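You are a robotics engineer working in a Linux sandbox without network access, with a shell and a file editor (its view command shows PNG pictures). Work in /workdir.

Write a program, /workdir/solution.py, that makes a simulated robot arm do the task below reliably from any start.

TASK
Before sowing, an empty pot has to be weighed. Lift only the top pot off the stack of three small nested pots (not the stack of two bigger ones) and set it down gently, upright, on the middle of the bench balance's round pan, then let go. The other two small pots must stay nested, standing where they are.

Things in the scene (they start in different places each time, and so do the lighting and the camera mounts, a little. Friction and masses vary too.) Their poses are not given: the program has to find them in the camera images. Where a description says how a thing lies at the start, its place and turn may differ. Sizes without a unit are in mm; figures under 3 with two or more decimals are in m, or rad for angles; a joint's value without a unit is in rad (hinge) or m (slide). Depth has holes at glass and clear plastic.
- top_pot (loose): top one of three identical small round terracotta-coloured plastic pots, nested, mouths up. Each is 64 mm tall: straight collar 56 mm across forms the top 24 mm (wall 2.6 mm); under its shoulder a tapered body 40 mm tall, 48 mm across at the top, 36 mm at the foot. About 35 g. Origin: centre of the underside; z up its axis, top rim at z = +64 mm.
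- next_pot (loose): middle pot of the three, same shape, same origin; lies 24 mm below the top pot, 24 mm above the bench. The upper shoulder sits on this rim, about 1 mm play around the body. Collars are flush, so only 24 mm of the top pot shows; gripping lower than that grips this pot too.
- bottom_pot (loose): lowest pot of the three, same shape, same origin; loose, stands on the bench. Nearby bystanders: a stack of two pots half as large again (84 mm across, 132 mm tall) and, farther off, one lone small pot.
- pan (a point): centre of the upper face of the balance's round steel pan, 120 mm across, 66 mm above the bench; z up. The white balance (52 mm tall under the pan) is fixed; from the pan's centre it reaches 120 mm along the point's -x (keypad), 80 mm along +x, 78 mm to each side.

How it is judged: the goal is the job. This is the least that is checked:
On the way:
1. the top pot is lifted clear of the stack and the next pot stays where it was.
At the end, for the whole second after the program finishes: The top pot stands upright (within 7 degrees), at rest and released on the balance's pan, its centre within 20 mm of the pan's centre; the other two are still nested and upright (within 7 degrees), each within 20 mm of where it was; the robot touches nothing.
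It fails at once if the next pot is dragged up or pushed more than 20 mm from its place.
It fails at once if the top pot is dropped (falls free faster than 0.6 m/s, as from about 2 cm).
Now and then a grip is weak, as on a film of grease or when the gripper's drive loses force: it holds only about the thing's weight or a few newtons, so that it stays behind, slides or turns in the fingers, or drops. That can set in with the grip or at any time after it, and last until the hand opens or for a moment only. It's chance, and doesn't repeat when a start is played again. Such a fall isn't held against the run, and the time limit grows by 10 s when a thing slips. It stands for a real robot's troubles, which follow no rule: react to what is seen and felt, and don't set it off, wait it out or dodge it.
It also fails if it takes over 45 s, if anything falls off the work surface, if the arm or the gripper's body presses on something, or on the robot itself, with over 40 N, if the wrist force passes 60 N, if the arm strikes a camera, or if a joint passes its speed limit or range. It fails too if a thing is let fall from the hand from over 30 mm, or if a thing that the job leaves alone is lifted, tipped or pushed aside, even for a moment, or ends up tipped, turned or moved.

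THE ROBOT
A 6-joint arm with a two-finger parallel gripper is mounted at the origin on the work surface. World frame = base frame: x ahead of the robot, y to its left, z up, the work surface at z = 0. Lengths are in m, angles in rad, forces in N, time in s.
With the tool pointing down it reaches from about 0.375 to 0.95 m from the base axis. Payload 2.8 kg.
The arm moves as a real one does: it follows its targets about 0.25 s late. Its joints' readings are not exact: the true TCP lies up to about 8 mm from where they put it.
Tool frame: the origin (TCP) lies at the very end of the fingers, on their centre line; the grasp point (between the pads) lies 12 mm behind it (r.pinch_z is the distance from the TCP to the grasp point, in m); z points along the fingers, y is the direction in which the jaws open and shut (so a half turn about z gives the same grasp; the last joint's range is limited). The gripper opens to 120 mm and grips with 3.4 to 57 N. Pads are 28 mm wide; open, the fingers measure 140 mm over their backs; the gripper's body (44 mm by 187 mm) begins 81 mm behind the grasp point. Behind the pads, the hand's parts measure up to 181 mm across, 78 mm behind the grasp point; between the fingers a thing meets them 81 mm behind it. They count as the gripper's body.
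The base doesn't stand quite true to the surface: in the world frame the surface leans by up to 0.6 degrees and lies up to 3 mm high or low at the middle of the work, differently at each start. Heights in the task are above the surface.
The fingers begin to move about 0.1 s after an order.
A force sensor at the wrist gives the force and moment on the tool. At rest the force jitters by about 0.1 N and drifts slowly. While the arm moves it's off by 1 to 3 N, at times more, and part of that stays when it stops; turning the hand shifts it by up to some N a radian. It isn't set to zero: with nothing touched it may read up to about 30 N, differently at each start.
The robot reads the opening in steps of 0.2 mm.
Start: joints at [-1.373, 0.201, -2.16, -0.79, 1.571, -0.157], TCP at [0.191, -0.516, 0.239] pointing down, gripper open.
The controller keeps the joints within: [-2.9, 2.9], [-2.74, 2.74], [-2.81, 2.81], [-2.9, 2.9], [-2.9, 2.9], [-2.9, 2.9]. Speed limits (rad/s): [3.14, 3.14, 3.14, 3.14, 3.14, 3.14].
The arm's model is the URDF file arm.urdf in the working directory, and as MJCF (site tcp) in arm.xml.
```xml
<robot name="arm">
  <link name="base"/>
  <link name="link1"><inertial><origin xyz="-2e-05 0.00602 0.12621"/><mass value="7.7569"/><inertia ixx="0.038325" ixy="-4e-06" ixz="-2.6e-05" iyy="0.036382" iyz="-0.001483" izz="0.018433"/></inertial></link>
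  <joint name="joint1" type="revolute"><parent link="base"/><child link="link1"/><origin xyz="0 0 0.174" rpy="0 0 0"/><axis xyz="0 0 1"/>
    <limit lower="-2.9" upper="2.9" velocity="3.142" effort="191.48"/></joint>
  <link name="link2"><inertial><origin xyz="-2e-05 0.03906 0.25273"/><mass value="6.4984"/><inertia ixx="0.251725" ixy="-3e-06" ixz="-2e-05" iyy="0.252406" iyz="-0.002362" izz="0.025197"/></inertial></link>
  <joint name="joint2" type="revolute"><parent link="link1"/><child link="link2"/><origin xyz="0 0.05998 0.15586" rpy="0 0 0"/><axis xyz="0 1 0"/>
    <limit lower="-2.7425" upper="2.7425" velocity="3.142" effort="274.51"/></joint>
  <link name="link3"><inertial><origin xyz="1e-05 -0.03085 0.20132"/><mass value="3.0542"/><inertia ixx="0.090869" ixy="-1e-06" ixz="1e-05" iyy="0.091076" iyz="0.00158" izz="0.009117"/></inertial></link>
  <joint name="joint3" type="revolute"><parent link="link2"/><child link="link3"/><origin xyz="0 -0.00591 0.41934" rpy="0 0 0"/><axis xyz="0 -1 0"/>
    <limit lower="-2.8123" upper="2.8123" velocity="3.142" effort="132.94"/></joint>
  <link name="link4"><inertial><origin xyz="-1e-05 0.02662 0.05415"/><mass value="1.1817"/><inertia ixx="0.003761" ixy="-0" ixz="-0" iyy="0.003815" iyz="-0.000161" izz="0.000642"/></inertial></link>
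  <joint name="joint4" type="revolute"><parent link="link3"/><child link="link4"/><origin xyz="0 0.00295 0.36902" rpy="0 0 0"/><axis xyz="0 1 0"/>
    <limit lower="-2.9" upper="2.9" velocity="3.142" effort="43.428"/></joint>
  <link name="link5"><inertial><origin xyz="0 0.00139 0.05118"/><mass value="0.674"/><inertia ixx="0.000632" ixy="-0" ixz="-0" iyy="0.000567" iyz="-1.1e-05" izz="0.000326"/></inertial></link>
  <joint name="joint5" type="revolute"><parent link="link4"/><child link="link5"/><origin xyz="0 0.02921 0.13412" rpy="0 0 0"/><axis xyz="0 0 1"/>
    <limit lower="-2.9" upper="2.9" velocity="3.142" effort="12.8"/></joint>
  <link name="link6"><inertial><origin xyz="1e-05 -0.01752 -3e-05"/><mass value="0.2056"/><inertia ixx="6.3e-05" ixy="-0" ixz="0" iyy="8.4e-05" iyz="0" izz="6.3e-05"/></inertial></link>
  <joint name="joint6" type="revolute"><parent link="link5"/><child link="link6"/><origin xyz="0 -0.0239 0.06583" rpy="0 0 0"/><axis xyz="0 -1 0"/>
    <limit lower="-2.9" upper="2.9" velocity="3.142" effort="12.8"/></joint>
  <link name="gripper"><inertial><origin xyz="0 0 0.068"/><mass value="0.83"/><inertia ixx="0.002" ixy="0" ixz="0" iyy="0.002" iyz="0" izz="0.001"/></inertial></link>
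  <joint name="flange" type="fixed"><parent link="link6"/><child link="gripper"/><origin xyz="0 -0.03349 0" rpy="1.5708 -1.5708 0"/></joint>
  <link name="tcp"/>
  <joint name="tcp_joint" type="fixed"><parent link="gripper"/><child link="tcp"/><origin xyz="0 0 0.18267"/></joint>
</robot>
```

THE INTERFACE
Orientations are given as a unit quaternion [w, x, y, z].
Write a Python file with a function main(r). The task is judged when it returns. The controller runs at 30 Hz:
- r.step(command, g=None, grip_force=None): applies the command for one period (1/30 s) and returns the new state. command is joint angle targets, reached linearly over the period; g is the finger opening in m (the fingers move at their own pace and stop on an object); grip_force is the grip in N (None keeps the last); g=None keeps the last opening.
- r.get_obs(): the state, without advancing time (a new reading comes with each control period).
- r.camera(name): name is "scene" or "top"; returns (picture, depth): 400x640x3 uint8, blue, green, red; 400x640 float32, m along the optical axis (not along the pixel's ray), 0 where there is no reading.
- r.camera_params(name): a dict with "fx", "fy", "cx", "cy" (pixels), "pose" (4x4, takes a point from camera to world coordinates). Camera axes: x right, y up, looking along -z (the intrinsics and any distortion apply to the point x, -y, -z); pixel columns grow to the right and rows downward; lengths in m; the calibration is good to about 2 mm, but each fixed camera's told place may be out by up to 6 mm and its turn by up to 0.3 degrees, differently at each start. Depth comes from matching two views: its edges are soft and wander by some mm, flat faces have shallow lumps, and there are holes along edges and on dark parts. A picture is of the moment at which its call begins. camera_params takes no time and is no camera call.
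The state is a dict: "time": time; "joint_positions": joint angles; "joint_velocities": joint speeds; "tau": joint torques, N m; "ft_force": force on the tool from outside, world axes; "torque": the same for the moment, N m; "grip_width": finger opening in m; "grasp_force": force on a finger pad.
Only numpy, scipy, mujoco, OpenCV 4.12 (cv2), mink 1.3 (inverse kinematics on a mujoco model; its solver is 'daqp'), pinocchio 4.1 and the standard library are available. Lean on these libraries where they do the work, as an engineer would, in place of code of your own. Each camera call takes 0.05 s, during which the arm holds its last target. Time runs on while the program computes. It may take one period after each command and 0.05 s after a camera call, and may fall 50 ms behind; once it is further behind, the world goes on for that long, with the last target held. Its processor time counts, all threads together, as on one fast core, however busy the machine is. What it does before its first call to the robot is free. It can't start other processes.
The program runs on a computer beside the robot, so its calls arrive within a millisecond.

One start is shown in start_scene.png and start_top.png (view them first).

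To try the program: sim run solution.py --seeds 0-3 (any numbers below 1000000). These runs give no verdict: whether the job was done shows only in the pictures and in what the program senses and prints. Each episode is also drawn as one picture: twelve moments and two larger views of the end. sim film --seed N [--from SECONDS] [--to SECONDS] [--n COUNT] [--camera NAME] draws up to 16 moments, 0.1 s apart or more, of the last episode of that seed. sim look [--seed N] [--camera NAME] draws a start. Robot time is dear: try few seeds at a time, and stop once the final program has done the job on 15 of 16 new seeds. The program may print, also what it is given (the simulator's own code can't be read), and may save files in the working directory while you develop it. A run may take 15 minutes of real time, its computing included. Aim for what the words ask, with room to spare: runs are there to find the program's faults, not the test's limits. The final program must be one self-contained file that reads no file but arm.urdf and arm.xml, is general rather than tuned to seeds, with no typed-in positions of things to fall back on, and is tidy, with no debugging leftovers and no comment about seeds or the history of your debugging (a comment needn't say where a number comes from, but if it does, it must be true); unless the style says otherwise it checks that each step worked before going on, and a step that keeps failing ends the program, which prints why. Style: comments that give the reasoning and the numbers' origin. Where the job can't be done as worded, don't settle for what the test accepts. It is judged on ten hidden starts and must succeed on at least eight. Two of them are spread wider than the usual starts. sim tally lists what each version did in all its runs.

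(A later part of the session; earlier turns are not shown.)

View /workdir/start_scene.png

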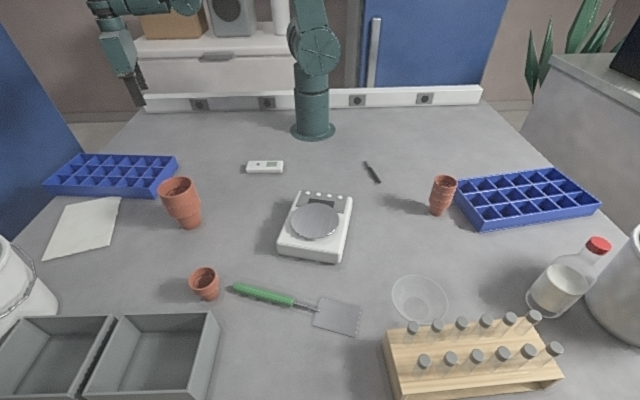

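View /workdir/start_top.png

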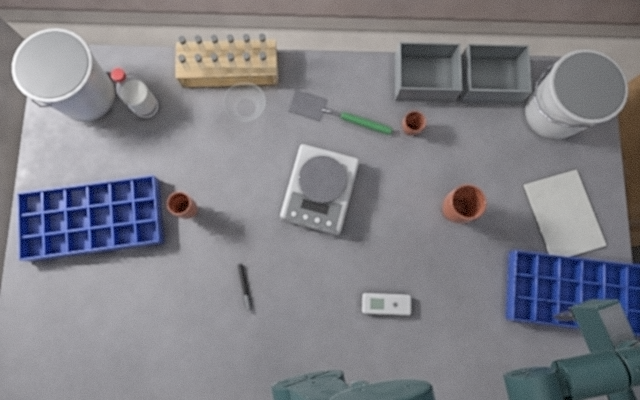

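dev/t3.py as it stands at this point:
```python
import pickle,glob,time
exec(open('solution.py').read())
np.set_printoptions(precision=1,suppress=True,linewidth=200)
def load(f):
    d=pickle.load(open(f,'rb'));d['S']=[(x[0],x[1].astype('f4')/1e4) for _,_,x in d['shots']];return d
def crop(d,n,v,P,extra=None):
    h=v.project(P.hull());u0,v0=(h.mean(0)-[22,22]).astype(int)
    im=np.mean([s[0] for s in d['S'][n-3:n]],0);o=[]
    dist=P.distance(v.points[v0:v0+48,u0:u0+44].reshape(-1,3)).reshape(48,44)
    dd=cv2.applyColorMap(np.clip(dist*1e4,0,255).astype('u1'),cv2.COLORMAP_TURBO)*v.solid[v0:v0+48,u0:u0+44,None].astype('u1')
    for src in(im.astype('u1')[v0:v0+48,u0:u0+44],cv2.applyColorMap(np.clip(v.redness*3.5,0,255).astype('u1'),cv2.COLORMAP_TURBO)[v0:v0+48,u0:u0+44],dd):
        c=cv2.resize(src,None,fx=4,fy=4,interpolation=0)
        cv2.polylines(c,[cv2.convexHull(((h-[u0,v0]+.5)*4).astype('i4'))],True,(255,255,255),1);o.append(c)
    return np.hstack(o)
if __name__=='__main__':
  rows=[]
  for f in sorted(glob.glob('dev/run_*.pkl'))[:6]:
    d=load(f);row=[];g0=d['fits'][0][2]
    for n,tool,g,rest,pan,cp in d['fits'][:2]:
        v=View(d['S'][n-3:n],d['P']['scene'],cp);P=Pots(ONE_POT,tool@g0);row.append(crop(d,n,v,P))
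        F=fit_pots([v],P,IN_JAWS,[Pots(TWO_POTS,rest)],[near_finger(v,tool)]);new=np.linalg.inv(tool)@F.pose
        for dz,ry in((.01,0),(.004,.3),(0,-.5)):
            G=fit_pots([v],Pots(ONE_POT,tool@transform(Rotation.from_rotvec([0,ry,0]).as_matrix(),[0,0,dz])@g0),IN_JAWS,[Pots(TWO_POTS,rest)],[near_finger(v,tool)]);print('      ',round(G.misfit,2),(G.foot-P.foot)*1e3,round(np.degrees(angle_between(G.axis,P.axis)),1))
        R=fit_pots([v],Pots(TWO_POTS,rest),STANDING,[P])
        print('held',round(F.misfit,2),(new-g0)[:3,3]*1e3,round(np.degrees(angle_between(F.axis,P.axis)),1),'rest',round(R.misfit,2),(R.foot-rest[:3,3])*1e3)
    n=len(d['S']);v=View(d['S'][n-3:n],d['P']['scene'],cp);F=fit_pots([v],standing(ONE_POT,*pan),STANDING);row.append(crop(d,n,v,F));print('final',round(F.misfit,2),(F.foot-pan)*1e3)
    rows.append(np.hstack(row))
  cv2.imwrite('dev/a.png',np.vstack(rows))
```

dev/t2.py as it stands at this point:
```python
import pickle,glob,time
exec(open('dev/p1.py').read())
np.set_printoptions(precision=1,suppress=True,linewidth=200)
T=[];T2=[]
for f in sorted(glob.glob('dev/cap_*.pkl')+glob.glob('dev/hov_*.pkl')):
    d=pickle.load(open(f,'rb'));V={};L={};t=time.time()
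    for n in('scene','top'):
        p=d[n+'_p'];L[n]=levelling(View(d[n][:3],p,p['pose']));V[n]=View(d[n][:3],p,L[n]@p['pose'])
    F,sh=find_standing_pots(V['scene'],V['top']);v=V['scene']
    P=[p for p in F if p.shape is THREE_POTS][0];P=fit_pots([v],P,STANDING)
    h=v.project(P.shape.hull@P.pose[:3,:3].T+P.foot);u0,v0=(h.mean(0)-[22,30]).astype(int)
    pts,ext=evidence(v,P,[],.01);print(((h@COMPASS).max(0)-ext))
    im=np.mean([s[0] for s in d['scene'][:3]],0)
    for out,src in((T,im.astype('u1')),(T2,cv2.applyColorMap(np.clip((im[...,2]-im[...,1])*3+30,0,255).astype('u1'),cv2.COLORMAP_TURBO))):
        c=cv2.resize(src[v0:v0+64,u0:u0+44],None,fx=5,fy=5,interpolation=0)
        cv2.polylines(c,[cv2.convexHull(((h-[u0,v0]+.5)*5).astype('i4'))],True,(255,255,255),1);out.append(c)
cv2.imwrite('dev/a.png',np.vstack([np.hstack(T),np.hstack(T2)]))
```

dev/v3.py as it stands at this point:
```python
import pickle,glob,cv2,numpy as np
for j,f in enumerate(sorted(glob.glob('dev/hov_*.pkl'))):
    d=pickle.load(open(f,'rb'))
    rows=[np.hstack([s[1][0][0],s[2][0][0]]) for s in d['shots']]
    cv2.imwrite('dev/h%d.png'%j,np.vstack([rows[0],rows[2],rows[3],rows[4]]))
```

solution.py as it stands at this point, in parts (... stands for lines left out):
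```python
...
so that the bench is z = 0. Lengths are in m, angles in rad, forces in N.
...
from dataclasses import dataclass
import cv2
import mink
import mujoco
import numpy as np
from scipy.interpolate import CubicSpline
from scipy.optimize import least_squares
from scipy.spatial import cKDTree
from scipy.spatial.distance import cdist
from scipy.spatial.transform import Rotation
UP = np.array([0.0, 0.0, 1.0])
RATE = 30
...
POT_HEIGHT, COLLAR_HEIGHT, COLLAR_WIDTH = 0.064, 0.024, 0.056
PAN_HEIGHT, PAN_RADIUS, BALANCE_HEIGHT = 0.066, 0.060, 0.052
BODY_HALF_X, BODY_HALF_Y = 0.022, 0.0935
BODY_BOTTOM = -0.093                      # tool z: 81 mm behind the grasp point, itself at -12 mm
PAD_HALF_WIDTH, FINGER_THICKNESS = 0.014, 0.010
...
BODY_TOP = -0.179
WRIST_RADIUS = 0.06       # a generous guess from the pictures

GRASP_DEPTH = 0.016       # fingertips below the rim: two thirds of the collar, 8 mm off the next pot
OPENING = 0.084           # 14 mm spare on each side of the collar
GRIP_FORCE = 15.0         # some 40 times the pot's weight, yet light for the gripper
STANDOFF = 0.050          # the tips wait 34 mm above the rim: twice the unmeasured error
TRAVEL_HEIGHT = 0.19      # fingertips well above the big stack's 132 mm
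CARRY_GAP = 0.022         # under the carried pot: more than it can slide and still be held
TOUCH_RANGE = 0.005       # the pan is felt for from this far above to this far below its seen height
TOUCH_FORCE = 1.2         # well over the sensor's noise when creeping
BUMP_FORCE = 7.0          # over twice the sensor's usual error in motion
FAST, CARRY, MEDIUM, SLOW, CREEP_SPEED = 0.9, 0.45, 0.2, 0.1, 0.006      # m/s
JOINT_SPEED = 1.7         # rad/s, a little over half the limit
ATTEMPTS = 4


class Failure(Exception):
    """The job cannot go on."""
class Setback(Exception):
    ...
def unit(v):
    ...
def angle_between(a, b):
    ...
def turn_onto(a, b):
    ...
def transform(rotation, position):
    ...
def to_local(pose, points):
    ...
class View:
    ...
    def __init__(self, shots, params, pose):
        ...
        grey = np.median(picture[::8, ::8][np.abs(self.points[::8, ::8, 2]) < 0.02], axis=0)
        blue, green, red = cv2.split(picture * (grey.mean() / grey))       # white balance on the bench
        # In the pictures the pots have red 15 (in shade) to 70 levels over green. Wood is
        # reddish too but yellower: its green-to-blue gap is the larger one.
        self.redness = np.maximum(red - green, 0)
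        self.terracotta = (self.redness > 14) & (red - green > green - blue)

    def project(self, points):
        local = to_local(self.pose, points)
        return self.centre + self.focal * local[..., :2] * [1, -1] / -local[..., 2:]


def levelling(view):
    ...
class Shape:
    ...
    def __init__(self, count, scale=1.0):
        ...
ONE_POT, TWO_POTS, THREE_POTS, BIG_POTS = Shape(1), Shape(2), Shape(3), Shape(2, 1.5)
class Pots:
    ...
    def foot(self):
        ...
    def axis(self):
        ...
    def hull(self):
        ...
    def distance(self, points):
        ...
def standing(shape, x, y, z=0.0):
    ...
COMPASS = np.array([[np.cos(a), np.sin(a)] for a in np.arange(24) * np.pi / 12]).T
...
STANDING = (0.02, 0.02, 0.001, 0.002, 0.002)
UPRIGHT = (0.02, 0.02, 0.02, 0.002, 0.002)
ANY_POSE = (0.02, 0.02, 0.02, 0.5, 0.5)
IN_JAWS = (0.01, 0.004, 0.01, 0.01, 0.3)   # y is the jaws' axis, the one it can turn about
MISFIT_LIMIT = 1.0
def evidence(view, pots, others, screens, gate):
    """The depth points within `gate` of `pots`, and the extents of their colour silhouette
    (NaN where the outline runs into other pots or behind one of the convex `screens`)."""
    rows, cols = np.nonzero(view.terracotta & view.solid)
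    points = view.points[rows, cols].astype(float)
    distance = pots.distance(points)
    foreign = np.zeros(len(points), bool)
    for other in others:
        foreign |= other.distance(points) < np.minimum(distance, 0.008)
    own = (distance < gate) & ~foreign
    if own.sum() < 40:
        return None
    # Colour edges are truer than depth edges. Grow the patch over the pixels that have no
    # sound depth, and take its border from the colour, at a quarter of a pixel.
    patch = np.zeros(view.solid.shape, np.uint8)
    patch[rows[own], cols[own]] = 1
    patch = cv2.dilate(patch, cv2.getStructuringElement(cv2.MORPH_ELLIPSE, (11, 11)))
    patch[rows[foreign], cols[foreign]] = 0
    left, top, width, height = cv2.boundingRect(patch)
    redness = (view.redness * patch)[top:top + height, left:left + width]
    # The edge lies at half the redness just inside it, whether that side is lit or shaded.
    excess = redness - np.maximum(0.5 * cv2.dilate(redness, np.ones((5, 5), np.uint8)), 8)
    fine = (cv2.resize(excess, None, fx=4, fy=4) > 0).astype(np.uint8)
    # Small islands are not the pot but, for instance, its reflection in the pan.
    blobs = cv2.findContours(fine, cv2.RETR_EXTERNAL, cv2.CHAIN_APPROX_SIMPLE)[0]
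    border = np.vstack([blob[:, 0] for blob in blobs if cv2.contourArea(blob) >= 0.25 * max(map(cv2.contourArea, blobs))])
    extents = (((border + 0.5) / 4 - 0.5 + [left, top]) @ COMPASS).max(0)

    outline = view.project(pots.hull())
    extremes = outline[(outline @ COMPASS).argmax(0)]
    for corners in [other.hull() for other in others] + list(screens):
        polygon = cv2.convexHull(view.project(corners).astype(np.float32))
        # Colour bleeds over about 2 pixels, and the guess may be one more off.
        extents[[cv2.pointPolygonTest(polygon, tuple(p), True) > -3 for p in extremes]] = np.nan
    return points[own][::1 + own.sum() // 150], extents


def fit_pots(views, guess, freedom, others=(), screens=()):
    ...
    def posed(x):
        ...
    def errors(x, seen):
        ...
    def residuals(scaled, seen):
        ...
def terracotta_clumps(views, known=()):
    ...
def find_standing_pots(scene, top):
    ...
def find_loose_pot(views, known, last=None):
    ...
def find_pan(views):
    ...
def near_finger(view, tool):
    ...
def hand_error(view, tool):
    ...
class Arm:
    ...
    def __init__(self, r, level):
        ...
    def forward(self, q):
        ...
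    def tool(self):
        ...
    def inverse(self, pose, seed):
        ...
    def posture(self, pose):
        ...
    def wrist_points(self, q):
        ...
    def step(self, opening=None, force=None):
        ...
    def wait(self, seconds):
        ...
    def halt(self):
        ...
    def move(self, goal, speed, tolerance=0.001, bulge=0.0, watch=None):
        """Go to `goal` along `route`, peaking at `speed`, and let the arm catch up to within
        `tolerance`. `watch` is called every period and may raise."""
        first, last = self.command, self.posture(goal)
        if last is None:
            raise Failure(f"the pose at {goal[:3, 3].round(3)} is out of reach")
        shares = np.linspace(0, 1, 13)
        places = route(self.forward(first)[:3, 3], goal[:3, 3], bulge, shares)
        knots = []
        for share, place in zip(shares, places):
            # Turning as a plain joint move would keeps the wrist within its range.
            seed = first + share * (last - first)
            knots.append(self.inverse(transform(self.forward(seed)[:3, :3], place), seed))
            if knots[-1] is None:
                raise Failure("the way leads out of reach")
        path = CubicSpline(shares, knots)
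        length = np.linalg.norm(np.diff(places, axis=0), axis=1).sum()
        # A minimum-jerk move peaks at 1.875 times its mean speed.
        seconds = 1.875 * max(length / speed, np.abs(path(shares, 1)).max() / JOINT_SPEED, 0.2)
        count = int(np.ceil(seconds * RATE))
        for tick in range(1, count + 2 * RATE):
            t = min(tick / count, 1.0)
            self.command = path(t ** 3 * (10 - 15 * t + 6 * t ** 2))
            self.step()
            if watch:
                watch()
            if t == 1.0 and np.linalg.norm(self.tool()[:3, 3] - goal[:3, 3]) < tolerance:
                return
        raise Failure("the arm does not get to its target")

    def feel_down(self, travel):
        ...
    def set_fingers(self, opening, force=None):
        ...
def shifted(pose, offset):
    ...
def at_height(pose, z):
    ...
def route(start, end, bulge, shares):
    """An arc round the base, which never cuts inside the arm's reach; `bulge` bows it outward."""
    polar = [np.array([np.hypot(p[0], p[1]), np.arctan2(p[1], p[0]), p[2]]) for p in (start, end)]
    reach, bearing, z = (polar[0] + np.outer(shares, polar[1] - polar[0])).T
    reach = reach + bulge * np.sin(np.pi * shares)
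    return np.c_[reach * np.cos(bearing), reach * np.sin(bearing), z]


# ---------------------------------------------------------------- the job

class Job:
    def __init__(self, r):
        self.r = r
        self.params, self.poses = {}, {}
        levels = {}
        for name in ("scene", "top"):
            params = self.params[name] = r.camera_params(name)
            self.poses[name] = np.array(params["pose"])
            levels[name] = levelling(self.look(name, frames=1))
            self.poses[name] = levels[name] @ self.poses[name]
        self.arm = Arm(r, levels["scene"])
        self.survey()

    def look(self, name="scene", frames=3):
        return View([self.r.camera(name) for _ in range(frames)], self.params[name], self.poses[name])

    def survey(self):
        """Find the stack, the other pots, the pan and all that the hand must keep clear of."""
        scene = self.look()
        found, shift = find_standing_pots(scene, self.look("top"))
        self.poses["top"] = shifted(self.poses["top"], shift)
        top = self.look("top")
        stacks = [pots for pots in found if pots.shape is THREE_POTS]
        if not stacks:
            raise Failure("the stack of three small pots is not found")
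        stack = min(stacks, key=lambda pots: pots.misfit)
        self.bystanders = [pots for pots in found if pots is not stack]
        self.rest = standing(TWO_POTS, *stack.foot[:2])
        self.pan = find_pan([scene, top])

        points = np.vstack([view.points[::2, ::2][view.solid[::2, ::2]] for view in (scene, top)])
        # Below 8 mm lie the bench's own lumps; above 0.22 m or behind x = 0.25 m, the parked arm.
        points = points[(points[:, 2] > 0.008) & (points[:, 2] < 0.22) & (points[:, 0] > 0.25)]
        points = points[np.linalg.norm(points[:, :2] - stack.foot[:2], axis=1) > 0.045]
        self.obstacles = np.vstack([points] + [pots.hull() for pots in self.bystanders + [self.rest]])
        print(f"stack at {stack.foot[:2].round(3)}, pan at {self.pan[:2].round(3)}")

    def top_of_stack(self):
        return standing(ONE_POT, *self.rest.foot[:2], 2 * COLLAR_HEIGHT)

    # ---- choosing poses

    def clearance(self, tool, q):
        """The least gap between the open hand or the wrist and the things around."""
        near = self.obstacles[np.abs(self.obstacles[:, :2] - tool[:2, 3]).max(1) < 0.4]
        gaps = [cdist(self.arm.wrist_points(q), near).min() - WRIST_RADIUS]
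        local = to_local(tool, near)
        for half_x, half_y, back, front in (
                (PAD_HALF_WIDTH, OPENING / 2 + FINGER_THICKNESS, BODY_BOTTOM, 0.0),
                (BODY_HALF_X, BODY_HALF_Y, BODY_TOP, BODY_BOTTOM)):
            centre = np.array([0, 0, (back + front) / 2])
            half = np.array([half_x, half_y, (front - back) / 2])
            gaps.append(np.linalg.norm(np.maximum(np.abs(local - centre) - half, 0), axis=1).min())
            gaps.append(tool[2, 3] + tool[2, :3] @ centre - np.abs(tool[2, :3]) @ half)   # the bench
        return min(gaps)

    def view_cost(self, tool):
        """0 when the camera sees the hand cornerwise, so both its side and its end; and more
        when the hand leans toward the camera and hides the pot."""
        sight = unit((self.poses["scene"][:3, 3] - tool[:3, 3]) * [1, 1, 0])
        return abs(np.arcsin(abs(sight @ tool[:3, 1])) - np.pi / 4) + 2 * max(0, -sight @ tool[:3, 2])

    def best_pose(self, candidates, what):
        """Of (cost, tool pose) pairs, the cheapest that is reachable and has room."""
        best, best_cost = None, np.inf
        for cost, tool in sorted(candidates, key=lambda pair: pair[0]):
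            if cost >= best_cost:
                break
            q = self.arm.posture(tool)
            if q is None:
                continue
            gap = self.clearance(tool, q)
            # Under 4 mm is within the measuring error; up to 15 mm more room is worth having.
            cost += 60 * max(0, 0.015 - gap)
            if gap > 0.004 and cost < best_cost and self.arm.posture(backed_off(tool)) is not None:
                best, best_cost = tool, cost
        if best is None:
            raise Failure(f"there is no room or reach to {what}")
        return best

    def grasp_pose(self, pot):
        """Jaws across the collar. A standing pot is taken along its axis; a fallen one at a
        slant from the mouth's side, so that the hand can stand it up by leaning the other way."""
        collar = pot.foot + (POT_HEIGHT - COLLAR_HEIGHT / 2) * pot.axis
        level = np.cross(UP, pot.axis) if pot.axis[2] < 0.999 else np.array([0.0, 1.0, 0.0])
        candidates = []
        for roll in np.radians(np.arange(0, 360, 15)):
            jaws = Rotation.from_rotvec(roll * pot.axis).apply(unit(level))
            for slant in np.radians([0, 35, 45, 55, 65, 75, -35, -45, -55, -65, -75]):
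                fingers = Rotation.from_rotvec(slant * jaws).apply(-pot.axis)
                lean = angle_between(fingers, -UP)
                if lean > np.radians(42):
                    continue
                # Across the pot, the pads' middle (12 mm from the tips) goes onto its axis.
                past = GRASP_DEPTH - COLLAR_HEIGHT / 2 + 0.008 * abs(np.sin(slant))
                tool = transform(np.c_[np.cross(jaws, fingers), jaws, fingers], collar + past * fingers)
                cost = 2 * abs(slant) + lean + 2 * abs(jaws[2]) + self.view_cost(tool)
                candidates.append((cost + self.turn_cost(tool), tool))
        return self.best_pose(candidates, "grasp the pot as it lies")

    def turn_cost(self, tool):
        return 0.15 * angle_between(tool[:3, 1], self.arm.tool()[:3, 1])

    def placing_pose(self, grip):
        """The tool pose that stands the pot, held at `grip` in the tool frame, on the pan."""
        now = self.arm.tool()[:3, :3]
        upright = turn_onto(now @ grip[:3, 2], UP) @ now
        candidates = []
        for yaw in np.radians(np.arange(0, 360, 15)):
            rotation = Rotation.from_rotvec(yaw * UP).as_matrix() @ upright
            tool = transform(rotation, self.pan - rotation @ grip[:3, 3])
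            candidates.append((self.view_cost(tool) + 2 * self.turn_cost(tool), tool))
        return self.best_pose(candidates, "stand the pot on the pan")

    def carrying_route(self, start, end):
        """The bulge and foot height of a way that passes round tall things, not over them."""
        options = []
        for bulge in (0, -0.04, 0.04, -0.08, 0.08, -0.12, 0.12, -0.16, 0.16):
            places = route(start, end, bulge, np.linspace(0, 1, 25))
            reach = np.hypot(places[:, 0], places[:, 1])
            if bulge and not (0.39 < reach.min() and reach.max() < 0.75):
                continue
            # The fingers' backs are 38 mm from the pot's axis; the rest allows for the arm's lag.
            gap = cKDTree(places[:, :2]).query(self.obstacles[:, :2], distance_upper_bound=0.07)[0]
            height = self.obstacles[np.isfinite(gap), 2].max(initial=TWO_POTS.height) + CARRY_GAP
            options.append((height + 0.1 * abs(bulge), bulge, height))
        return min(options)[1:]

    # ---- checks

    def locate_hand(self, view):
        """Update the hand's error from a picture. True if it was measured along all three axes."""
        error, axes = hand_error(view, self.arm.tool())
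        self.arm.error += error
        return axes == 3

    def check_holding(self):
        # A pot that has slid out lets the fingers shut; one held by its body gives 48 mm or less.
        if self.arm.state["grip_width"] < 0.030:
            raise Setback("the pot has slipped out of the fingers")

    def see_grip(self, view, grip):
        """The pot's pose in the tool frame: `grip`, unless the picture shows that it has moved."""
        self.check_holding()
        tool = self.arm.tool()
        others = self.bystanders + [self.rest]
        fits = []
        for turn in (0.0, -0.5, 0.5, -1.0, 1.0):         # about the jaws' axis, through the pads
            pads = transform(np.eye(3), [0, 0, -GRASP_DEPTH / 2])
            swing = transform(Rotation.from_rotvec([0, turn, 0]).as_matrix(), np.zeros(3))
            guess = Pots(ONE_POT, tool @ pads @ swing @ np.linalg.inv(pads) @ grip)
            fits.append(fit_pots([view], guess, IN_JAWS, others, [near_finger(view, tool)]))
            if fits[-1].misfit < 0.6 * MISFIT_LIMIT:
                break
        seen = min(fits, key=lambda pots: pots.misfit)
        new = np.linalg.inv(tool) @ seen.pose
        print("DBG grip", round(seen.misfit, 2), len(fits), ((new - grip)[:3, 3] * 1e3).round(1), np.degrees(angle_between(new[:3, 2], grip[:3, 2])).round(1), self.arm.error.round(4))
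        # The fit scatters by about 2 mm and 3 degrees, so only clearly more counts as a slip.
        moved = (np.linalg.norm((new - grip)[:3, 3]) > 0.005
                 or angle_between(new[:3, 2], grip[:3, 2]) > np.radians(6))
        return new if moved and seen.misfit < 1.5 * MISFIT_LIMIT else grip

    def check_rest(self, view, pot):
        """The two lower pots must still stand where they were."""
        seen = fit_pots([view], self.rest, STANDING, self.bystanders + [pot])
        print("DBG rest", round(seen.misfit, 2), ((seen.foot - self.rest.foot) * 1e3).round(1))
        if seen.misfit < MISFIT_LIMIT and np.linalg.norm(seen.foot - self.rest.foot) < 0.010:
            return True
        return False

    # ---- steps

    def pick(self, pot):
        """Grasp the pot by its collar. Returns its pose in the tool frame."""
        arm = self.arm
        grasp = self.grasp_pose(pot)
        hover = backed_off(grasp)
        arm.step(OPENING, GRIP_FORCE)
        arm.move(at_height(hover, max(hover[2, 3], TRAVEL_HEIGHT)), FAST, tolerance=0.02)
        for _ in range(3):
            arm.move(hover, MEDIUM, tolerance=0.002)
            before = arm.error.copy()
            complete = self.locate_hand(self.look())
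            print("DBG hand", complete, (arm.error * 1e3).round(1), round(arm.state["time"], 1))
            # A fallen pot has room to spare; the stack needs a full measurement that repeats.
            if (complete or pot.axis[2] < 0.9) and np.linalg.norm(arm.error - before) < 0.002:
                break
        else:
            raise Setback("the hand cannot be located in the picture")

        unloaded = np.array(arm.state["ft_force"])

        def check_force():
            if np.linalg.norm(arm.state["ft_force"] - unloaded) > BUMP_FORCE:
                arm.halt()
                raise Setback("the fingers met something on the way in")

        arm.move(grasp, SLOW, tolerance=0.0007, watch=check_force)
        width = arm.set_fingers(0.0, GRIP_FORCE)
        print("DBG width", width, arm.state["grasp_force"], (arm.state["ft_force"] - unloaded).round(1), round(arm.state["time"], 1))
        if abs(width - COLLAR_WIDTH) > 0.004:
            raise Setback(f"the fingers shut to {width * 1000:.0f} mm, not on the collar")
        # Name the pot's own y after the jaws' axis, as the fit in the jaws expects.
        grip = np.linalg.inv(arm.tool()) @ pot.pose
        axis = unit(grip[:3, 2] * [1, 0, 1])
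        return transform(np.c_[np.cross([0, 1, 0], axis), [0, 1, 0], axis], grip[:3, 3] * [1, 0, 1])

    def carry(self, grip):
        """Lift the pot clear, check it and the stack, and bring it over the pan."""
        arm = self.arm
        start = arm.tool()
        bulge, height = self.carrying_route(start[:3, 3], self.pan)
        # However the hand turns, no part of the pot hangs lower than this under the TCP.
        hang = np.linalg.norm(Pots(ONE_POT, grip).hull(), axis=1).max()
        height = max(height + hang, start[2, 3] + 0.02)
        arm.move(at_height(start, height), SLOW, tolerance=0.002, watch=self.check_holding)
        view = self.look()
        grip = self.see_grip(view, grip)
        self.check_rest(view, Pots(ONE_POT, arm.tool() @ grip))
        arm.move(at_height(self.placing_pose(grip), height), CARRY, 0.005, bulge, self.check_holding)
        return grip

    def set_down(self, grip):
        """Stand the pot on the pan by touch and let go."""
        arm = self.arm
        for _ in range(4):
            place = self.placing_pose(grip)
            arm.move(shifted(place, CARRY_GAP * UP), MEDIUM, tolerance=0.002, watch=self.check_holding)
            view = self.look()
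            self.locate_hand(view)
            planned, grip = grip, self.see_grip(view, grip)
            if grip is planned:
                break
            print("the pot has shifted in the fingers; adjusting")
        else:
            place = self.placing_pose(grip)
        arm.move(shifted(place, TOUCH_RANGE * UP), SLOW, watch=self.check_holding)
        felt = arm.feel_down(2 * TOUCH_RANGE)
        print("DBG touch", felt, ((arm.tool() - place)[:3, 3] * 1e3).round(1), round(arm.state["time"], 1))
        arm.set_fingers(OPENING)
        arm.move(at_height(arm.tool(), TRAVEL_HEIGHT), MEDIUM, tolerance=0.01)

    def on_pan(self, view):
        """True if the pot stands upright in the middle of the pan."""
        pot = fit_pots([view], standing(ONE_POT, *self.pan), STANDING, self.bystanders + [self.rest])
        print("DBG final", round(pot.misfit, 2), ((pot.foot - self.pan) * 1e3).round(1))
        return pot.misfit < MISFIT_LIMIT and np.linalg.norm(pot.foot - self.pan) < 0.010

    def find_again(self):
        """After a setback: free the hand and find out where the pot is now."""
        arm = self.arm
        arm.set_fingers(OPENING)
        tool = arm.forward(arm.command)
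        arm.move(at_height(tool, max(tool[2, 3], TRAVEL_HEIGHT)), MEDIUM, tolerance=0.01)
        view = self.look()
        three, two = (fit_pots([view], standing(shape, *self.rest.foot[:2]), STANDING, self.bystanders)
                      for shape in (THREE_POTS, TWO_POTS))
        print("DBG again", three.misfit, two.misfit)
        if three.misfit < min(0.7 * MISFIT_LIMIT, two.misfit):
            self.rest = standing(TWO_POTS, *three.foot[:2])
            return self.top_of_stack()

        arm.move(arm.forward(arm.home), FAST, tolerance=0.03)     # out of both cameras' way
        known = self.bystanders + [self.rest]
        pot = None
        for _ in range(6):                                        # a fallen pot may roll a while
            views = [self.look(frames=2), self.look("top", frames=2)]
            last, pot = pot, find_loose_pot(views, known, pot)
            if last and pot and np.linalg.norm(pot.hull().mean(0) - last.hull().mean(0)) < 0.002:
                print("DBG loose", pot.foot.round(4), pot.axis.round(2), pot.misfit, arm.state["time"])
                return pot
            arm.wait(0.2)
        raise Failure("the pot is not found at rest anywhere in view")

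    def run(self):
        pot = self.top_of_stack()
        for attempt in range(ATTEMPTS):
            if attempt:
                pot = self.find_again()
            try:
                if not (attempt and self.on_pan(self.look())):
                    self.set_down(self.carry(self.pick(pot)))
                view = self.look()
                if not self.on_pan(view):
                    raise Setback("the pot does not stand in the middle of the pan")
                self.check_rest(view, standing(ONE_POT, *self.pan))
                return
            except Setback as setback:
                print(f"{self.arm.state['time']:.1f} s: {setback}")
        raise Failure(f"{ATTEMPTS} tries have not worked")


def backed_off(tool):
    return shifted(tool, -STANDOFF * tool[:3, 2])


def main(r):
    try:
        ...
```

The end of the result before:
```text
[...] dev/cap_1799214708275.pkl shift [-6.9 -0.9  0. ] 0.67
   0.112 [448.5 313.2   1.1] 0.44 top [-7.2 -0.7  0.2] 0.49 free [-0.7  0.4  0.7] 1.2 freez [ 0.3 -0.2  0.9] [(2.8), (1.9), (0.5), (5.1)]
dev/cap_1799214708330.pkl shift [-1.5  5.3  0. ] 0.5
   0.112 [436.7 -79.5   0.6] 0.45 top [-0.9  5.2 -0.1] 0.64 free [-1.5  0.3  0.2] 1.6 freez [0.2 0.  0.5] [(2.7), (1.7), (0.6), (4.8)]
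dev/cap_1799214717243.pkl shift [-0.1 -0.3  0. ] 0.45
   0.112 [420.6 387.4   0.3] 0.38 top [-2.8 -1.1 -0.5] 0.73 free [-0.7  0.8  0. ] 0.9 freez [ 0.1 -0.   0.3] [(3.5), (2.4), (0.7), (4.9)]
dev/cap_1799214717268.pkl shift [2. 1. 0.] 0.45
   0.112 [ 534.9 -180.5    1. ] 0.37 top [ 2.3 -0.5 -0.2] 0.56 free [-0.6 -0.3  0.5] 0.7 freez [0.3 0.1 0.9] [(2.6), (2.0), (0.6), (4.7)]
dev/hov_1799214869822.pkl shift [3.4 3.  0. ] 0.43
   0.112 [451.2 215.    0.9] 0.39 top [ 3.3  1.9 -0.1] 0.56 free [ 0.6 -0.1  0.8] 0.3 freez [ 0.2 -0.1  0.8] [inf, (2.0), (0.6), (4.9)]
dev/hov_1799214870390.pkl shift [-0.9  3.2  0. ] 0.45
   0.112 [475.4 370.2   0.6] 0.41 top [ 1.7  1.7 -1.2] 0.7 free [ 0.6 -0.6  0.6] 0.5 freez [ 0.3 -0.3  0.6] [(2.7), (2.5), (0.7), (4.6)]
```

```bash
cd /workdir; cat > dev/t5.py <<'E'
__name__='x'
exec(open('dev/t3.py').read())
fc=cv2.findContours;M=[]
def spy(f,*a): M.append(f);return fc(f,*a)
cv2.findContours=spy
T=[]
for f in sorted(glob.glob('dev/run_*.pkl'))[:4]:
    d=load(f);n,tool,g,rest,pan,cp=d['fits'][0]
    v=View(d['S'][n-3:n],d['P']['scene'],cp);P=Pots(ONE_POT,tool@g);p,e=evidence(v,P,[Pots(TWO_POTS,rest)],[near_finger(v,tool)],.01);print((v.project(P.hull())@COMPASS).max(0)-e,P.distance(p).mean()*1e3)
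    n=len(d['S']);v=View(d['S'][n-3:n],d['P']['scene'],cp);P=standing(ONE_POT,*pan);p,e=evidence(v,P,[],[],.01);print((v.project(P.hull())@COMPASS).max(0)-e,P.distance(p).mean()*1e3)
cv2.imwrite('dev/a.png',np.hstack([np.pad(m*200+40,((0,220-m.shape[0]),(0,10))) for m in M]))
E
python3 dev/t5.py
```

View /workdir/dev/a.png

```text
[ nan  nan  nan  nan  nan  nan  nan  nan  nan  nan  nan  nan  nan -0.1 -0.8 -0.7 -1.3 -1.9 -1.8 -0.8  nan  nan  nan  nan] 1.196385342829869
[-0.9 -5.  -7.3 -7.9 -8.2 -8.1 -7.8 -6.8 -5.1 -3.6 -1.9  0.6  0.1  0.2  0.2  0.1 -0.4 -0.9 -1.2 -0.9 -0.7 -0.5 -0.3 -0.4] 0.9742939727194928
[ nan  nan  nan  nan  nan  nan  nan  nan  nan  nan  nan -0.3 -0.8 -0.9 -0.7 -0.6 -0.8 -0.7  nan  nan  nan  nan  nan  nan] 1.038238769887963
[-7.2 -8.2 -8.4 -7.7 -8.3 -7.9 -6.7 -6.3 -5.  -3.  -0.  -0.2 -0.3 -0.1 -0.   0.1  0.  -0.2  0.1  0.4  0.4  0.4  0.3 -3.2] 1.7611314146052035
[ nan  nan  nan  nan  nan  nan  nan  nan  nan  nan  nan  nan  nan  nan  nan  nan  nan -7.7 -8.8 -8.3 -6.5 -3.9 -1.5 -0.1] 1.1115144497130294
[ 0.3  0.4 -2.2 -5.2 -5.9 -6.6 -6.8 -6.5 -6.2 -6.  -4.9 -3.9 -2.3 -1.5 -1.1 -0.8 -0.8 -0.7 -0.8 -0.2  0.2  0.4  0.4  0.3] 1.1540571047740933
[ nan  0.8  0.9  0.7  0.4  0.3  0.5  1.1  0.9  0.5  0.2 -0.6 -0.8 -0.9 -0.9 -0.7 -0.7 -0.6  nan  nan  nan  nan  nan  nan] 1.0818746055933832
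[-0.8 -1.2 -3.5 -6.  -6.2 -6.1 -5.4 -5.  -3.5 -2.2 -1.  -0.9 -1.6 -1.3  0.3  0.4  0.2 -0.3 -0.3 -0.9 -0.7 -0.7 -0.8 -0.9] 1.0781599757786378
```

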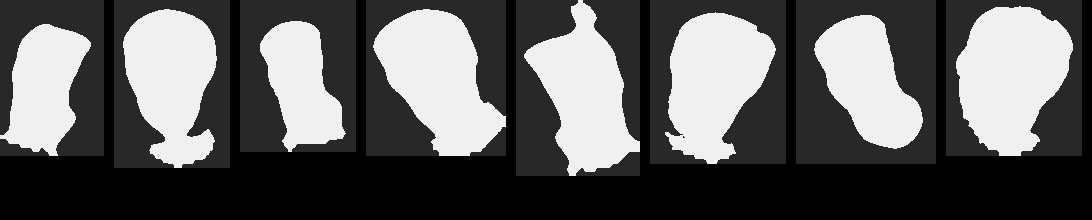

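```bash
cd /workdir; python3 - <<'E'
s=open('solution.py').read()
a=s.index("    # Colour edges are truer");b=s.index("    extents = (((border")
s=s[:a]+'''    # Colour edges are truer than depth edges. Grow the patch over the pixels that have no
    # sound depth, and take its border from the colour, at a quarter of a pixel.
    patch = np.zeros(view.solid.shape, np.uint8)
    patch[rows[own], cols[own]] = 1
    patch = cv2.dilate(patch, cv2.getStructuringElement(cv2.MORPH_ELLIPSE, (KD, KD)))
    patch[rows[foreign], cols[foreign]] = 0
    left, top, width, height = cv2.boundingRect(patch)
    redness = (view.redness * patch)[top:top + height, left:left + width]
    # The edge lies at half the redness just inside it, whether that side is lit or shaded. The
    # floor shuts out the pot's reflection in the pan, which is about a third as red as the pot.
    floor = max(8.0, KF * np.percentile(view.redness[rows[own], cols[own]], 75))
    excess = redness - np.maximum(0.5 * cv2.dilate(redness, np.ones((KW, KW), np.uint8)), floor)
    fine = (cv2.resize(excess, None, fx=4, fy=4) > 0).astype(np.uint8)
    blobs = cv2.findContours(fine, cv2.RETR_EXTERNAL, cv2.CHAIN_APPROX_SIMPLE)[0]
    largest = max(map(cv2.contourArea, blobs))
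    border = np.vstack([blob[:, 0] for blob in blobs if cv2.contourArea(blob) >= largest / 4])
'''+s[b:]
open('solution.py','w').write(s)
E
cat > dev/t6.py <<'E'
__name__='x'
exec(open('dev/t3.py').read())
KD,KF,KW=11,.3,5
C=[];H=[];Fi=[]
for f in sorted(glob.glob('dev/cap_*.pkl')+glob.glob('dev/hov_*.pkl')):
    d=pickle.load(open(f,'rb'));V={}
    for n in('scene','top'):
        p=d[n+'_p'];V[n]=View(d[n][:3],p,levelling(View(d[n][:3],p,p['pose']))@p['pose'])
    F,_=find_standing_pots(V['scene'],V['top']);C+=[(V['scene'],p) for p in F if p.shape is not BIG_POTS]
for f in sorted(glob.glob('dev/run_*.pkl'))[:4]:
    d=load(f);g0=d['fits'][0][2]
    for n,tool,g,rest,pan,cp in d['fits'][:2]: H.append((View(d['S'][n-3:n],d['P']['scene'],cp),tool,g0,Pots(TWO_POTS,rest)))
    Fi.append((View(d['S'][-3:],d['P']['scene'],cp),pan))
np.set_printoptions(precision=2)
for KD,KF,KW in [(11,.3,5),(11,.4,5),(11,.3,7),(11,.38,7),(11,.35,9),(9,.38,7),(7,.38,7)]:
    a=[fit_pots([v],p,ANY_POSE) for v,p in C];print(KD,KF,KW,'misfit',np.mean([x.misfit for x in a]).round(2),'tilt',np.degrees([angle_between(x.axis,UP) for x in a]).round(1))
    a=[fit_pots([v],Pots(ONE_POT,t@g),IN_JAWS,[r],[near_finger(v,t)]) for v,t,g,r in H]
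    print('   held',np.array([x.misfit for x in a]),np.array([np.linalg.norm(x.foot-(t@g)[:3,3])*1e3 for x,(v,t,g,r) in zip(a,H)]),np.degrees([angle_between(x.axis,(t@g)[:3,2]) for x,(v,t,g,r) in zip(a,H)]))
    print('   final',np.array([fit_pots([v],standing(ONE_POT,*p),STANDING).misfit for v,p in Fi]))
E
python3 dev/t6.py
```

```text
11 0.3 5 misfit 0.34 tilt [0.6 0.5 1.  1.7 1.2 2.  1.7 2.4 1.1 1.6 3.7 4.  0.3 0.8 0.4 2.2]
   held [0.76 0.47 0.26 0.44 0.47 0.44 0.36 0.65] [5.82 2.51 2.59 1.17 6.92 3.84 3.12 3.9 ] [3.32 0.21 2.78 0.18 4.48 0.4  2.   0.51]
   final [0.58 2.   0.66 1.23]
11 0.4 5 misfit 0.39 tilt [1.3 0.3 1.6 2.8 2.6 3.6 3.2 3.5 2.4 1.7 8.1 5.  0.6 3.6 0.9 3.9]
   held [0.77 0.44 0.26 0.39 0.42 0.42 0.42 0.4 ] [5.78 2.54 2.59 1.6  4.42 3.73 3.22 3.18] [3.35 0.27 2.78 0.18 3.59 0.77 3.03 0.28]
   final [0.47 0.73 0.41 0.46]
11 0.3 7 misfit 0.39 tilt [1.8 2.7 1.9 3.  3.4 3.6 3.3 3.8 2.8 1.2 4.8 5.9 1.2 3.  1.7 3.1]
   held [0.67 0.41 0.3  0.3  0.47 0.33 0.46 0.31] [4.59 4.3  2.31 1.72 6.11 3.53 3.59 3.07] [3.18 3.51 2.16 0.89 4.31 0.27 0.52 1.  ]
   final [0.52 1.95 0.4  1.05]
11 0.38 7 misfit 0.41 tilt [1.8 2.7 1.9 3.  3.4 3.6 3.4 4.3 3.4 1.2 7.8 6.4 1.2 4.  1.8 3.7]
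   held [0.67 0.41 0.3  0.3  0.43 0.33 0.48 0.31] [4.59 4.29 2.31 1.72 4.91 3.53 3.71 3.04] [3.18 3.49 2.16 0.89 3.95 0.27 0.76 0.07]
   final [0.5  1.48 0.35 0.45]
11 0.35 9 misfit 0.45 tilt [2.3 3.3 2.4 4.3 4.6 4.5 4.6 4.9 3.7 1.8 6.8 6.3 2.5 4.  2.4 4.1]
   held [0.58 0.41 0.31 0.36 0.42 0.33 0.53 0.29] [2.73 4.67 1.82 2.4  4.22 3.64 4.22 2.85] [1.37 3.67 0.85 0.97 3.76 0.47 0.88 0.94]
   final [0.61 0.6  0.32 0.48]
9 0.38 7 misfit 0.41 tilt [1.8 2.7 1.9 3.  3.4 3.6 3.4 4.3 3.4 1.2 7.8 6.4 1.2 4.  1.8 3.7]
   held [0.53 0.41 0.36 0.3  0.44 0.33 0.48 0.31] [4.18 4.29 2.43 1.72 5.55 3.53 3.71 3.04] [2.6  3.49 1.41 0.89 4.93 0.27 0.76 0.07]
   final [0.5  1.43 0.35 0.45]
7 0.38 7 misfit 0.42 tilt [1.9 2.8 2.1 2.8 4.  3.6 3.6 4.4 2.9 1.2 8.  6.4 1.6 4.  1.9 3.6]
   held [0.43 0.43 0.36 0.31 0.44 0.33 0.47 0.31] [3.34 4.3  2.43 1.76 5.55 3.53 3.73 3.  ] [0.42 3.51 1.41 0.83 4.93 0.27 0.76 0.12]
   final [0.5  1.22 0.35 0.42]
```

```bash
cd /workdir; python3 - <<'E'
s=open('solution.py').read()
def rep(a,b):
    global s
    assert s.count(a)==1,(a,s.count(a)); s=s.replace(a,b)
def between(a,b,new):
    global s
    i=s.index(a);j=s.index(b,i);s=s[:i]+new+s[j:]
rep("(KD, KD)","(9, 9)");rep("(KW, KW)","(5, 5)");rep("KF *","0.3 *")
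rep("floor shuts out the pot's reflection in the pan, which is about a third as red as the pot.","floor shuts out faintly pink backgrounds, and small islands are not the pot either.")
rep('''    def project(self, points):''','''    def mask_pan(self, pan):
        """The steel pan mirrors a pot above it, so its own face must not count as pot-coloured."""
        face = np.abs(self.points[..., 2] - pan[2]) < 0.004
        face[face] = np.linalg.norm(self.points[face] - pan, axis=1) < PAN_RADIUS
        self.redness[face] = 0
        self.terracotta[face] = False

    def project(self, points):''')
rep('''        return View([self.r.camera(name) for _ in range(frames)], self.params[name], self.poses[name])
''','''        view = View([self.r.camera(name) for _ in range(frames)], self.params[name], self.poses[name])
        if self.pan is not None:
            view.mask_pan(self.pan)
        return view
''')
rep("        self.params, self.poses = {}, {}\n","        self.params, self.poses, self.pan = {}, {}, None\n")
rep('''            if watch:
                watch()
''','''            problem = watch and watch()
            if problem:
                if speed <= SLOW:        # near things; a fast move is better left to run out
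                    self.halt()
                raise Setback(problem)
''')
rep("`watch` is called every period and may raise.","`watch` is asked every period and ends the move by naming a problem.")
between("    def check_holding(self):","    # ---- steps",'''    def grip_problem(self):
        # Only the collar is within the pads' reach, so fingers that close further have lost it.
        if self.arm.state["grip_width"] < COLLAR_WIDTH - 0.006:
            return "the pot has slipped out of the fingers"
        return None

    def check_in_hand(self, view):
        """Weak fingers may not close on an empty space, so also look between the pads."""
        local = to_local(self.arm.tool(), view.points[view.terracotta & view.solid])
        print("DBG between", (np.abs(local - [0, 0, -0.005]) < [0.04, 0.032, 0.02]).all(1).sum())
        if (np.abs(local - [0, 0, -0.005]) < [0.04, 0.032, 0.02]).all(1).sum() < 8:
            raise Setback("no pot is seen between the fingers")

    def see_grip(self, view, grip):
        """The pot's pose in the tool frame: `grip`, unless the picture shows that it has moved."""
        self.check_in_hand(view)
        tool = self.arm.tool()
        pads = transform(np.eye(3), [0, 0, -GRASP_DEPTH / 2])
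        fits = []
        for turn in (0.0, -0.5, 0.5, -1.0, 1.0):         # about the jaws' axis, through the pads
            swing = transform(Rotation.from_rotvec([0, turn, 0]).as_matrix(), np.zeros(3))
            guess = Pots(ONE_POT, tool @ pads @ swing @ np.linalg.inv(pads) @ grip)
            fits.append(fit_pots([view], guess, IN_JAWS, self.standing_pots(), [near_finger(view, tool)]))
            if fits[-1].misfit < 0.7 * MISFIT_LIMIT:
                break
        seen = min(fits, key=lambda pots: pots.misfit)
        new = np.linalg.inv(tool) @ seen.pose
        print("DBG grip", round(seen.misfit, 2), len(fits), ((new - grip)[:3, 3] * 1e3).round(1), np.degrees(angle_between(new[:3, 2], grip[:3, 2])).round(1), self.arm.error.round(4))
        # With a finger in the way the fit scatters by up to 5 mm and 4 degrees; more is a slip.
        moved = (np.linalg.norm((new - grip)[:3, 3]) > 0.006
                 or angle_between(new[:3, 2], grip[:3, 2]) > np.radians(6))
        return new if moved and seen.misfit < 1.5 * MISFIT_LIMIT else grip

    def check_rest(self, pot):
        """The two lower pots must still stand where they were, now that `pot` is off them."""
        for _ in range(3):
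            seen = fit_pots([self.look()], self.rest, STANDING, self.bystanders + [pot])
            print("DBG rest", round(seen.misfit, 2), ((seen.foot - self.rest.foot) * 1e3).round(1))
            if seen.misfit < 1.5 * MISFIT_LIMIT and np.linalg.norm(seen.foot - self.rest.foot) < 0.015:
                return
        raise Failure("the two lower pots are not seen standing in their place")

    def on_pan(self):
        """True if the pot stands upright within 10 mm of the pan's centre, half the allowance."""
        pot = fit_pots([self.look()], standing(ONE_POT, *self.pan), STANDING, self.standing_pots())
        print("DBG final", round(pot.misfit, 2), ((pot.foot - self.pan) * 1e3).round(1))
        return pot.misfit < 1.2 * MISFIT_LIMIT and np.linalg.norm(pot.foot - self.pan) < 0.010

''')
rep('''    # ---- choosing poses''','''    def standing_pots(self):
        return self.bystanders + [self.rest]

    # ---- choosing poses''')
rep("for pots in self.bystanders + [self.rest]])","for pots in self.standing_pots()])")
between("        def check_force():","        width = arm.set_fingers(0.0",'''        def bump():
            hit = np.linalg.norm(arm.state["ft_force"] - unloaded) > BUMP_FORCE
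            return "the fingers met something on the way in" if hit else None

        arm.move(grasp, SLOW, tolerance=0.0007, watch=bump)
''')
rep('''not on the collar")
''','''not on the collar")
        if arm.state["grasp_force"] < GRIP_FORCE / 2:
            raise Setback(f"the grip is only {arm.state['grasp_force']:.1f} N")
''')
between("    def carry(self, grip):","        view = self.look()\n        three, two",'''    def carry(self, grip):
        """Lift the pot clear, check it and the stack, and bring it over the pan."""
        arm = self.arm
        start = arm.tool()
        bulge, height = self.carrying_route(start[:3, 3], self.pan)
        # However the hand turns, no part of the pot hangs lower than this under the TCP.
        hang = np.linalg.norm(Pots(ONE_POT, grip).hull(), axis=1).max()
        height = max(height + hang, start[2, 3] + CARRY_GAP)
        arm.move(at_height(start, height), SLOW, tolerance=0.002, watch=self.grip_problem)
        if np.linalg.norm((start[:3, 3] - self.rest.foot)[:2]) < COLLAR_WIDTH / 2:     # off the stack
            self.check_in_hand(self.look(frames=2))
            self.check_rest(Pots(ONE_POT, arm.tool() @ grip))
        arm.move(at_height(self.placing_pose(grip), height), CARRY, 0.002, bulge, self.grip_problem)

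    def set_down(self, grip):
        """See how the pot hangs, stand it on the pan by touch, and let go."""
        arm = self.arm
        for _ in range(3):
            view = self.look()
            self.locate_hand(view)
            planned, grip = grip, self.see_grip(view, grip)
            place = self.placing_pose(grip)
            if grip is planned:
                break
            print(f"{arm.state['time']:.1f} s: the pot has shifted in the fingers; adjusting")
            arm.move(shifted(place, 2 * CARRY_GAP * UP), MEDIUM, 0.002, watch=self.grip_problem)
        arm.move(shifted(place, TOUCH_RANGE * UP), SLOW, watch=self.grip_problem)
        for _ in range(3):
            felt = arm.feel_down(2 * TOUCH_RANGE)
            print("DBG touch", felt, ((arm.tool() - place)[:3, 3] * 1e3).round(1), round(arm.state["time"], 1))
            # A pot that slides in a weak grip lands without being felt; then the camera decides.
            if felt or self.grip_problem() or self.has_landed():
                break
        else:
            raise Failure("the pot is neither felt nor seen to reach the pan")
        self.withdraw()

    def has_landed(self):
        view = self.look()
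        pot = fit_pots([view], standing(ONE_POT, *self.pan), UPRIGHT, self.standing_pots(),
                       [near_finger(view, self.arm.tool())])
        return pot.foot[2] < self.pan[2] + 0.004

    def withdraw(self):
        """Let go and rise. Fingers that have shut on nothing may be inside the pot's mouth,
        so they stay shut until they are clear."""
        arm = self.arm
        if arm.set_fingers(None) > COLLAR_WIDTH / 2:
            arm.set_fingers(OPENING)
        tool = arm.forward(arm.command)
        arm.move(at_height(tool, max(tool[2, 3], TRAVEL_HEIGHT)), MEDIUM, tolerance=0.01)
        arm.step(OPENING)

    def find_again(self):
        """After a setback: free the hand and find out where the pot is now."""
        arm = self.arm
        self.withdraw()
''')
rep("        known = self.bystanders + [self.rest]\n","")
rep("find_loose_pot(views, known, pot)","find_loose_pot(views, self.standing_pots(), pot)")
between("    def run(self):","def backed_off",'''    def run(self):
        for attempt in range(ATTEMPTS):
            pot = self.find_again() if attempt else self.top_of_stack()
            try:
                if not (attempt and self.on_pan()):
                    grip = self.pick(pot)
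                    self.carry(grip)
                    self.set_down(grip)
                    if not self.on_pan():
                        raise Setback("the pot does not stand in the middle of the pan")
                self.check_rest(standing(ONE_POT, *self.pan))
                return
            except Setback as setback:
                print(f"{self.arm.state['time']:.1f} s: {setback}")
        self.withdraw()
        raise Failure(f"{ATTEMPTS} tries have not worked")


''')
rep("TOUCH_RANGE = 0.005 ","TOUCH_RANGE = 0.007 ");rep("0.1, 0.006 ","0.1, 0.007 ")
open('solution.py','w').write(s)
E
cat > dev/t7.py <<'E'
__name__='x'
exec(open('dev/t3.py').read())
for f in sorted(glob.glob('dev/run_*.pkl'))[:4]:
    d=load(f);n,tool,g,rest,pan,cp=d['fits'][0];v=View(d['S'][-3:],d['P']['scene'],cp);v.mask_pan(pan)
    for fr in STANDING,UPRIGHT,ANY_POSE:
        F=fit_pots([v],standing(ONE_POT,*pan),fr);print(round(F.misfit,2),(F.foot-pan)*1e3,np.degrees(angle_between(F.axis,UP)).round(1),end=' | ')
    print()
E
python3 dev/t7.py
cat > dev/tip.py <<'E'

_carry=Job.carry;_first=[1]
def _tip(s,grip):
    if not _first: return _carry(s,grip)
    _first.pop();arm=s.arm;rng=np.random.default_rng(int(s.poses['scene'][0,3]*1e4))
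    t=arm.tool();arm.move(at_height(t,.2),MEDIUM,.005)
    tree=cKDTree(s.obstacles[:,:2])
    while 1:
        xy=rng.uniform([.42,-.3],[.68,.3])
        if tree.query(xy)[0]<.075: continue
        R=Rotation.from_euler('z',rng.uniform(0,6.3)).as_matrix()@t[:3,:3]@Rotation.from_euler('y',.75).as_matrix()
        T=transform(R,[*xy,0]);T[2,3]=.002-Pots(ONE_POT,T@grip).hull()[:,2].min();q=arm.posture(T)
        if q is not None and s.clearance(T,q)>.015 and arm.posture(at_height(T,.2)) is not None:break
    arm.move(at_height(T,.2),FAST,.02);arm.move(T,.3,.002);arm.set_fingers(.11);arm.move(at_height(T,.19),.3,.02)
    raise Setback('TEST tipped')
Job.carry=_tip
E
rm dev/run_*; cat solution.py dev/wrap.py > dev/s.py; sim run dev/s.py --seeds 8-11
```

```text
0.41 [-2.8  1.1  0.8] 0.0 | 0.38 [-2.3  1.2  1.9] 0.0 | 0.33 [-5.1  1.2  1.5] 5.2 | 
0.45 [1.3 0.4 0.8] 0.0 | 0.43 [2.3 0.9 2. ] 0.0 | 0.36 [0.2 0.3 2. ] 4.0 | 
0.47 [-0.7 -2.   1.1] 0.0 | 0.43 [ 0.4 -2.6  2.7] 0.0 | 0.37 [-2.7 -2.2  2.1] 3.9 | 
0.48 [1.1 0.9 1.4] 0.0 | 0.37 [2.5 0.2 3.6] 0.0 | 0.35 [0.3 0.8 2.9] 2.6 | 
seed 8: ran (15.57 s, 0.42 s of it while the program computed)
  peaks (forces smoothed over 0.04 s; joint_speed as a share of its limit): {'wrist_N': 4.52, 'joint_speed': 0.42}
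  printed:
    stack at [ 0.415 -0.235], pan at [ 0.588 -0.007]
    DBG hand True [-1.2  3.8 -5.1] 2.8
    DBG hand True [-1.1  3.2 -4.4] 3.7
    DBG width 0.054970000000000005 14.998305779881775 [0.  0.2 0.8] 5.7
    DBG between 185
    DBG rest 0.48 [-0.2 -0.2  1. ]
    DBG between 315
    DBG grip 0.4 1 [ 2.4  1.7 -3.3] 0.1 [-0.0008  0.0043 -0.0064]
    DBG touch True [ 0.6 -0.2 -0.7] 12.1
    DBG final 0.4 [-0.7 -2.9  1.5]
    DBG rest 0.43 [-0.5 -0.3  1.2]
    done: the pot stands on the pan
    /workdir/dev/run_097702.pkl
seed 9: ran (17.83 s, 0.62 s of it while the program computed)
  peaks (forces smoothed over 0.04 s; joint_speed as a share of its limit): {'wrist_N': 2.31, 'joint_speed': 0.52}
  printed:
    stack at [0.402 0.362], pan at [ 0.562 -0.306]
    DBG hand True [-7.5  1.9 -1.5] 4.3
    DBG hand True [-6.8  1.9 -0.7] 5.1
    DBG width 0.05612 14.99170319229961 [ 0.3 -0.2  0.6] 7.1
    DBG between 193
    DBG rest 0.5 [-1.5 -0.4  0.7]
    DBG between 346
    DBG grip 0.39 1 [-3.6  0.2 -4.2] 1.8 [-0.005   0.0048 -0.0038]
    DBG touch True [ 0.2 -0.1  0.8] 14.4
    DBG final 0.55 [-1.4  2.3  0.8]
    DBG rest 0.43 [-1.4 -1.   0.5]
    done: the pot stands on the pan
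    /workdir/dev/run_073878.pkl
seed 10: ran (18.09 s, 0.24 s of it while the program computed)
  peaks (forces smoothed over 0.04 s; joint_speed as a share of its limit): {'wrist_N': 1.49, 'joint_speed': 0.49}
  printed:
    stack at [0.512 0.391], pan at [ 0.573 -0.31 ]
    DBG hand True [-3.3  6.6 -2.4] 4.0
    DBG hand True [-3.   6.3 -1.5] 4.9
    DBG width 0.056350000000000004 14.987400537918347 [-0.2 -0.2  0.8] 7.0
    DBG between 297
    DBG rest 0.58 [-3.2 -1.1  0.9]
    DBG between 370
    DBG grip 0.34 1 [-1.5  2.  -2.3] 0.1 [-0.0019  0.0062 -0.0035]
    DBG touch True [ 0.4 -0.2 -1.1] 14.8
    DBG final 0.44 [-2.3  1.9  1.3]
    DBG rest 0.5 [-3.  -1.7  0.9]
    done: the pot stands on the pan
    /workdir/dev/run_069625.pkl
seed 11: ran (15.57 s, 0.23 s of it while the program computed)
  peaks (forces smoothed over 0.04 s; joint_speed as a share of its limit): {'wrist_N': 5.24, 'joint_speed': 0.47}
  printed:
    stack at [ 0.447 -0.396], pan at [0.509 0.022]
    DBG hand True [-2.2  0.4 -2.3] 3.0
    DBG hand True [-2.1  0.3 -2.3] 3.9
    DBG width 0.054740000000000004 14.942791292269249 [0.2 0.3 0.9] 5.9
    DBG between 276
    DBG rest 0.68 [-2.   1.   0.7]
    DBG between 236
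    DBG grip 0.59 1 [ 2.4  0.2 -3.2] 2.3 [-0.0055 -0.0004 -0.002 ]
    DBG touch True [0.4 0.1 0.4] 12.2
    DBG final 0.45 [-2.2 -3.1  1. ]
    DBG rest 0.53 [-1.6  1.   0.1]
    done: the pot stands on the pan
    /workdir/dev/run_054811.pkl
seed 8 drawn, picture: /workdir/pics/film_23_8.png
seed 9 drawn, picture: /workdir/pics/film_23_9.png
seed 10 drawn, picture: /workdir/pics/film_23_10.png
seed 11 drawn, picture: /workdir/pics/film_23_11.png
4 run
```

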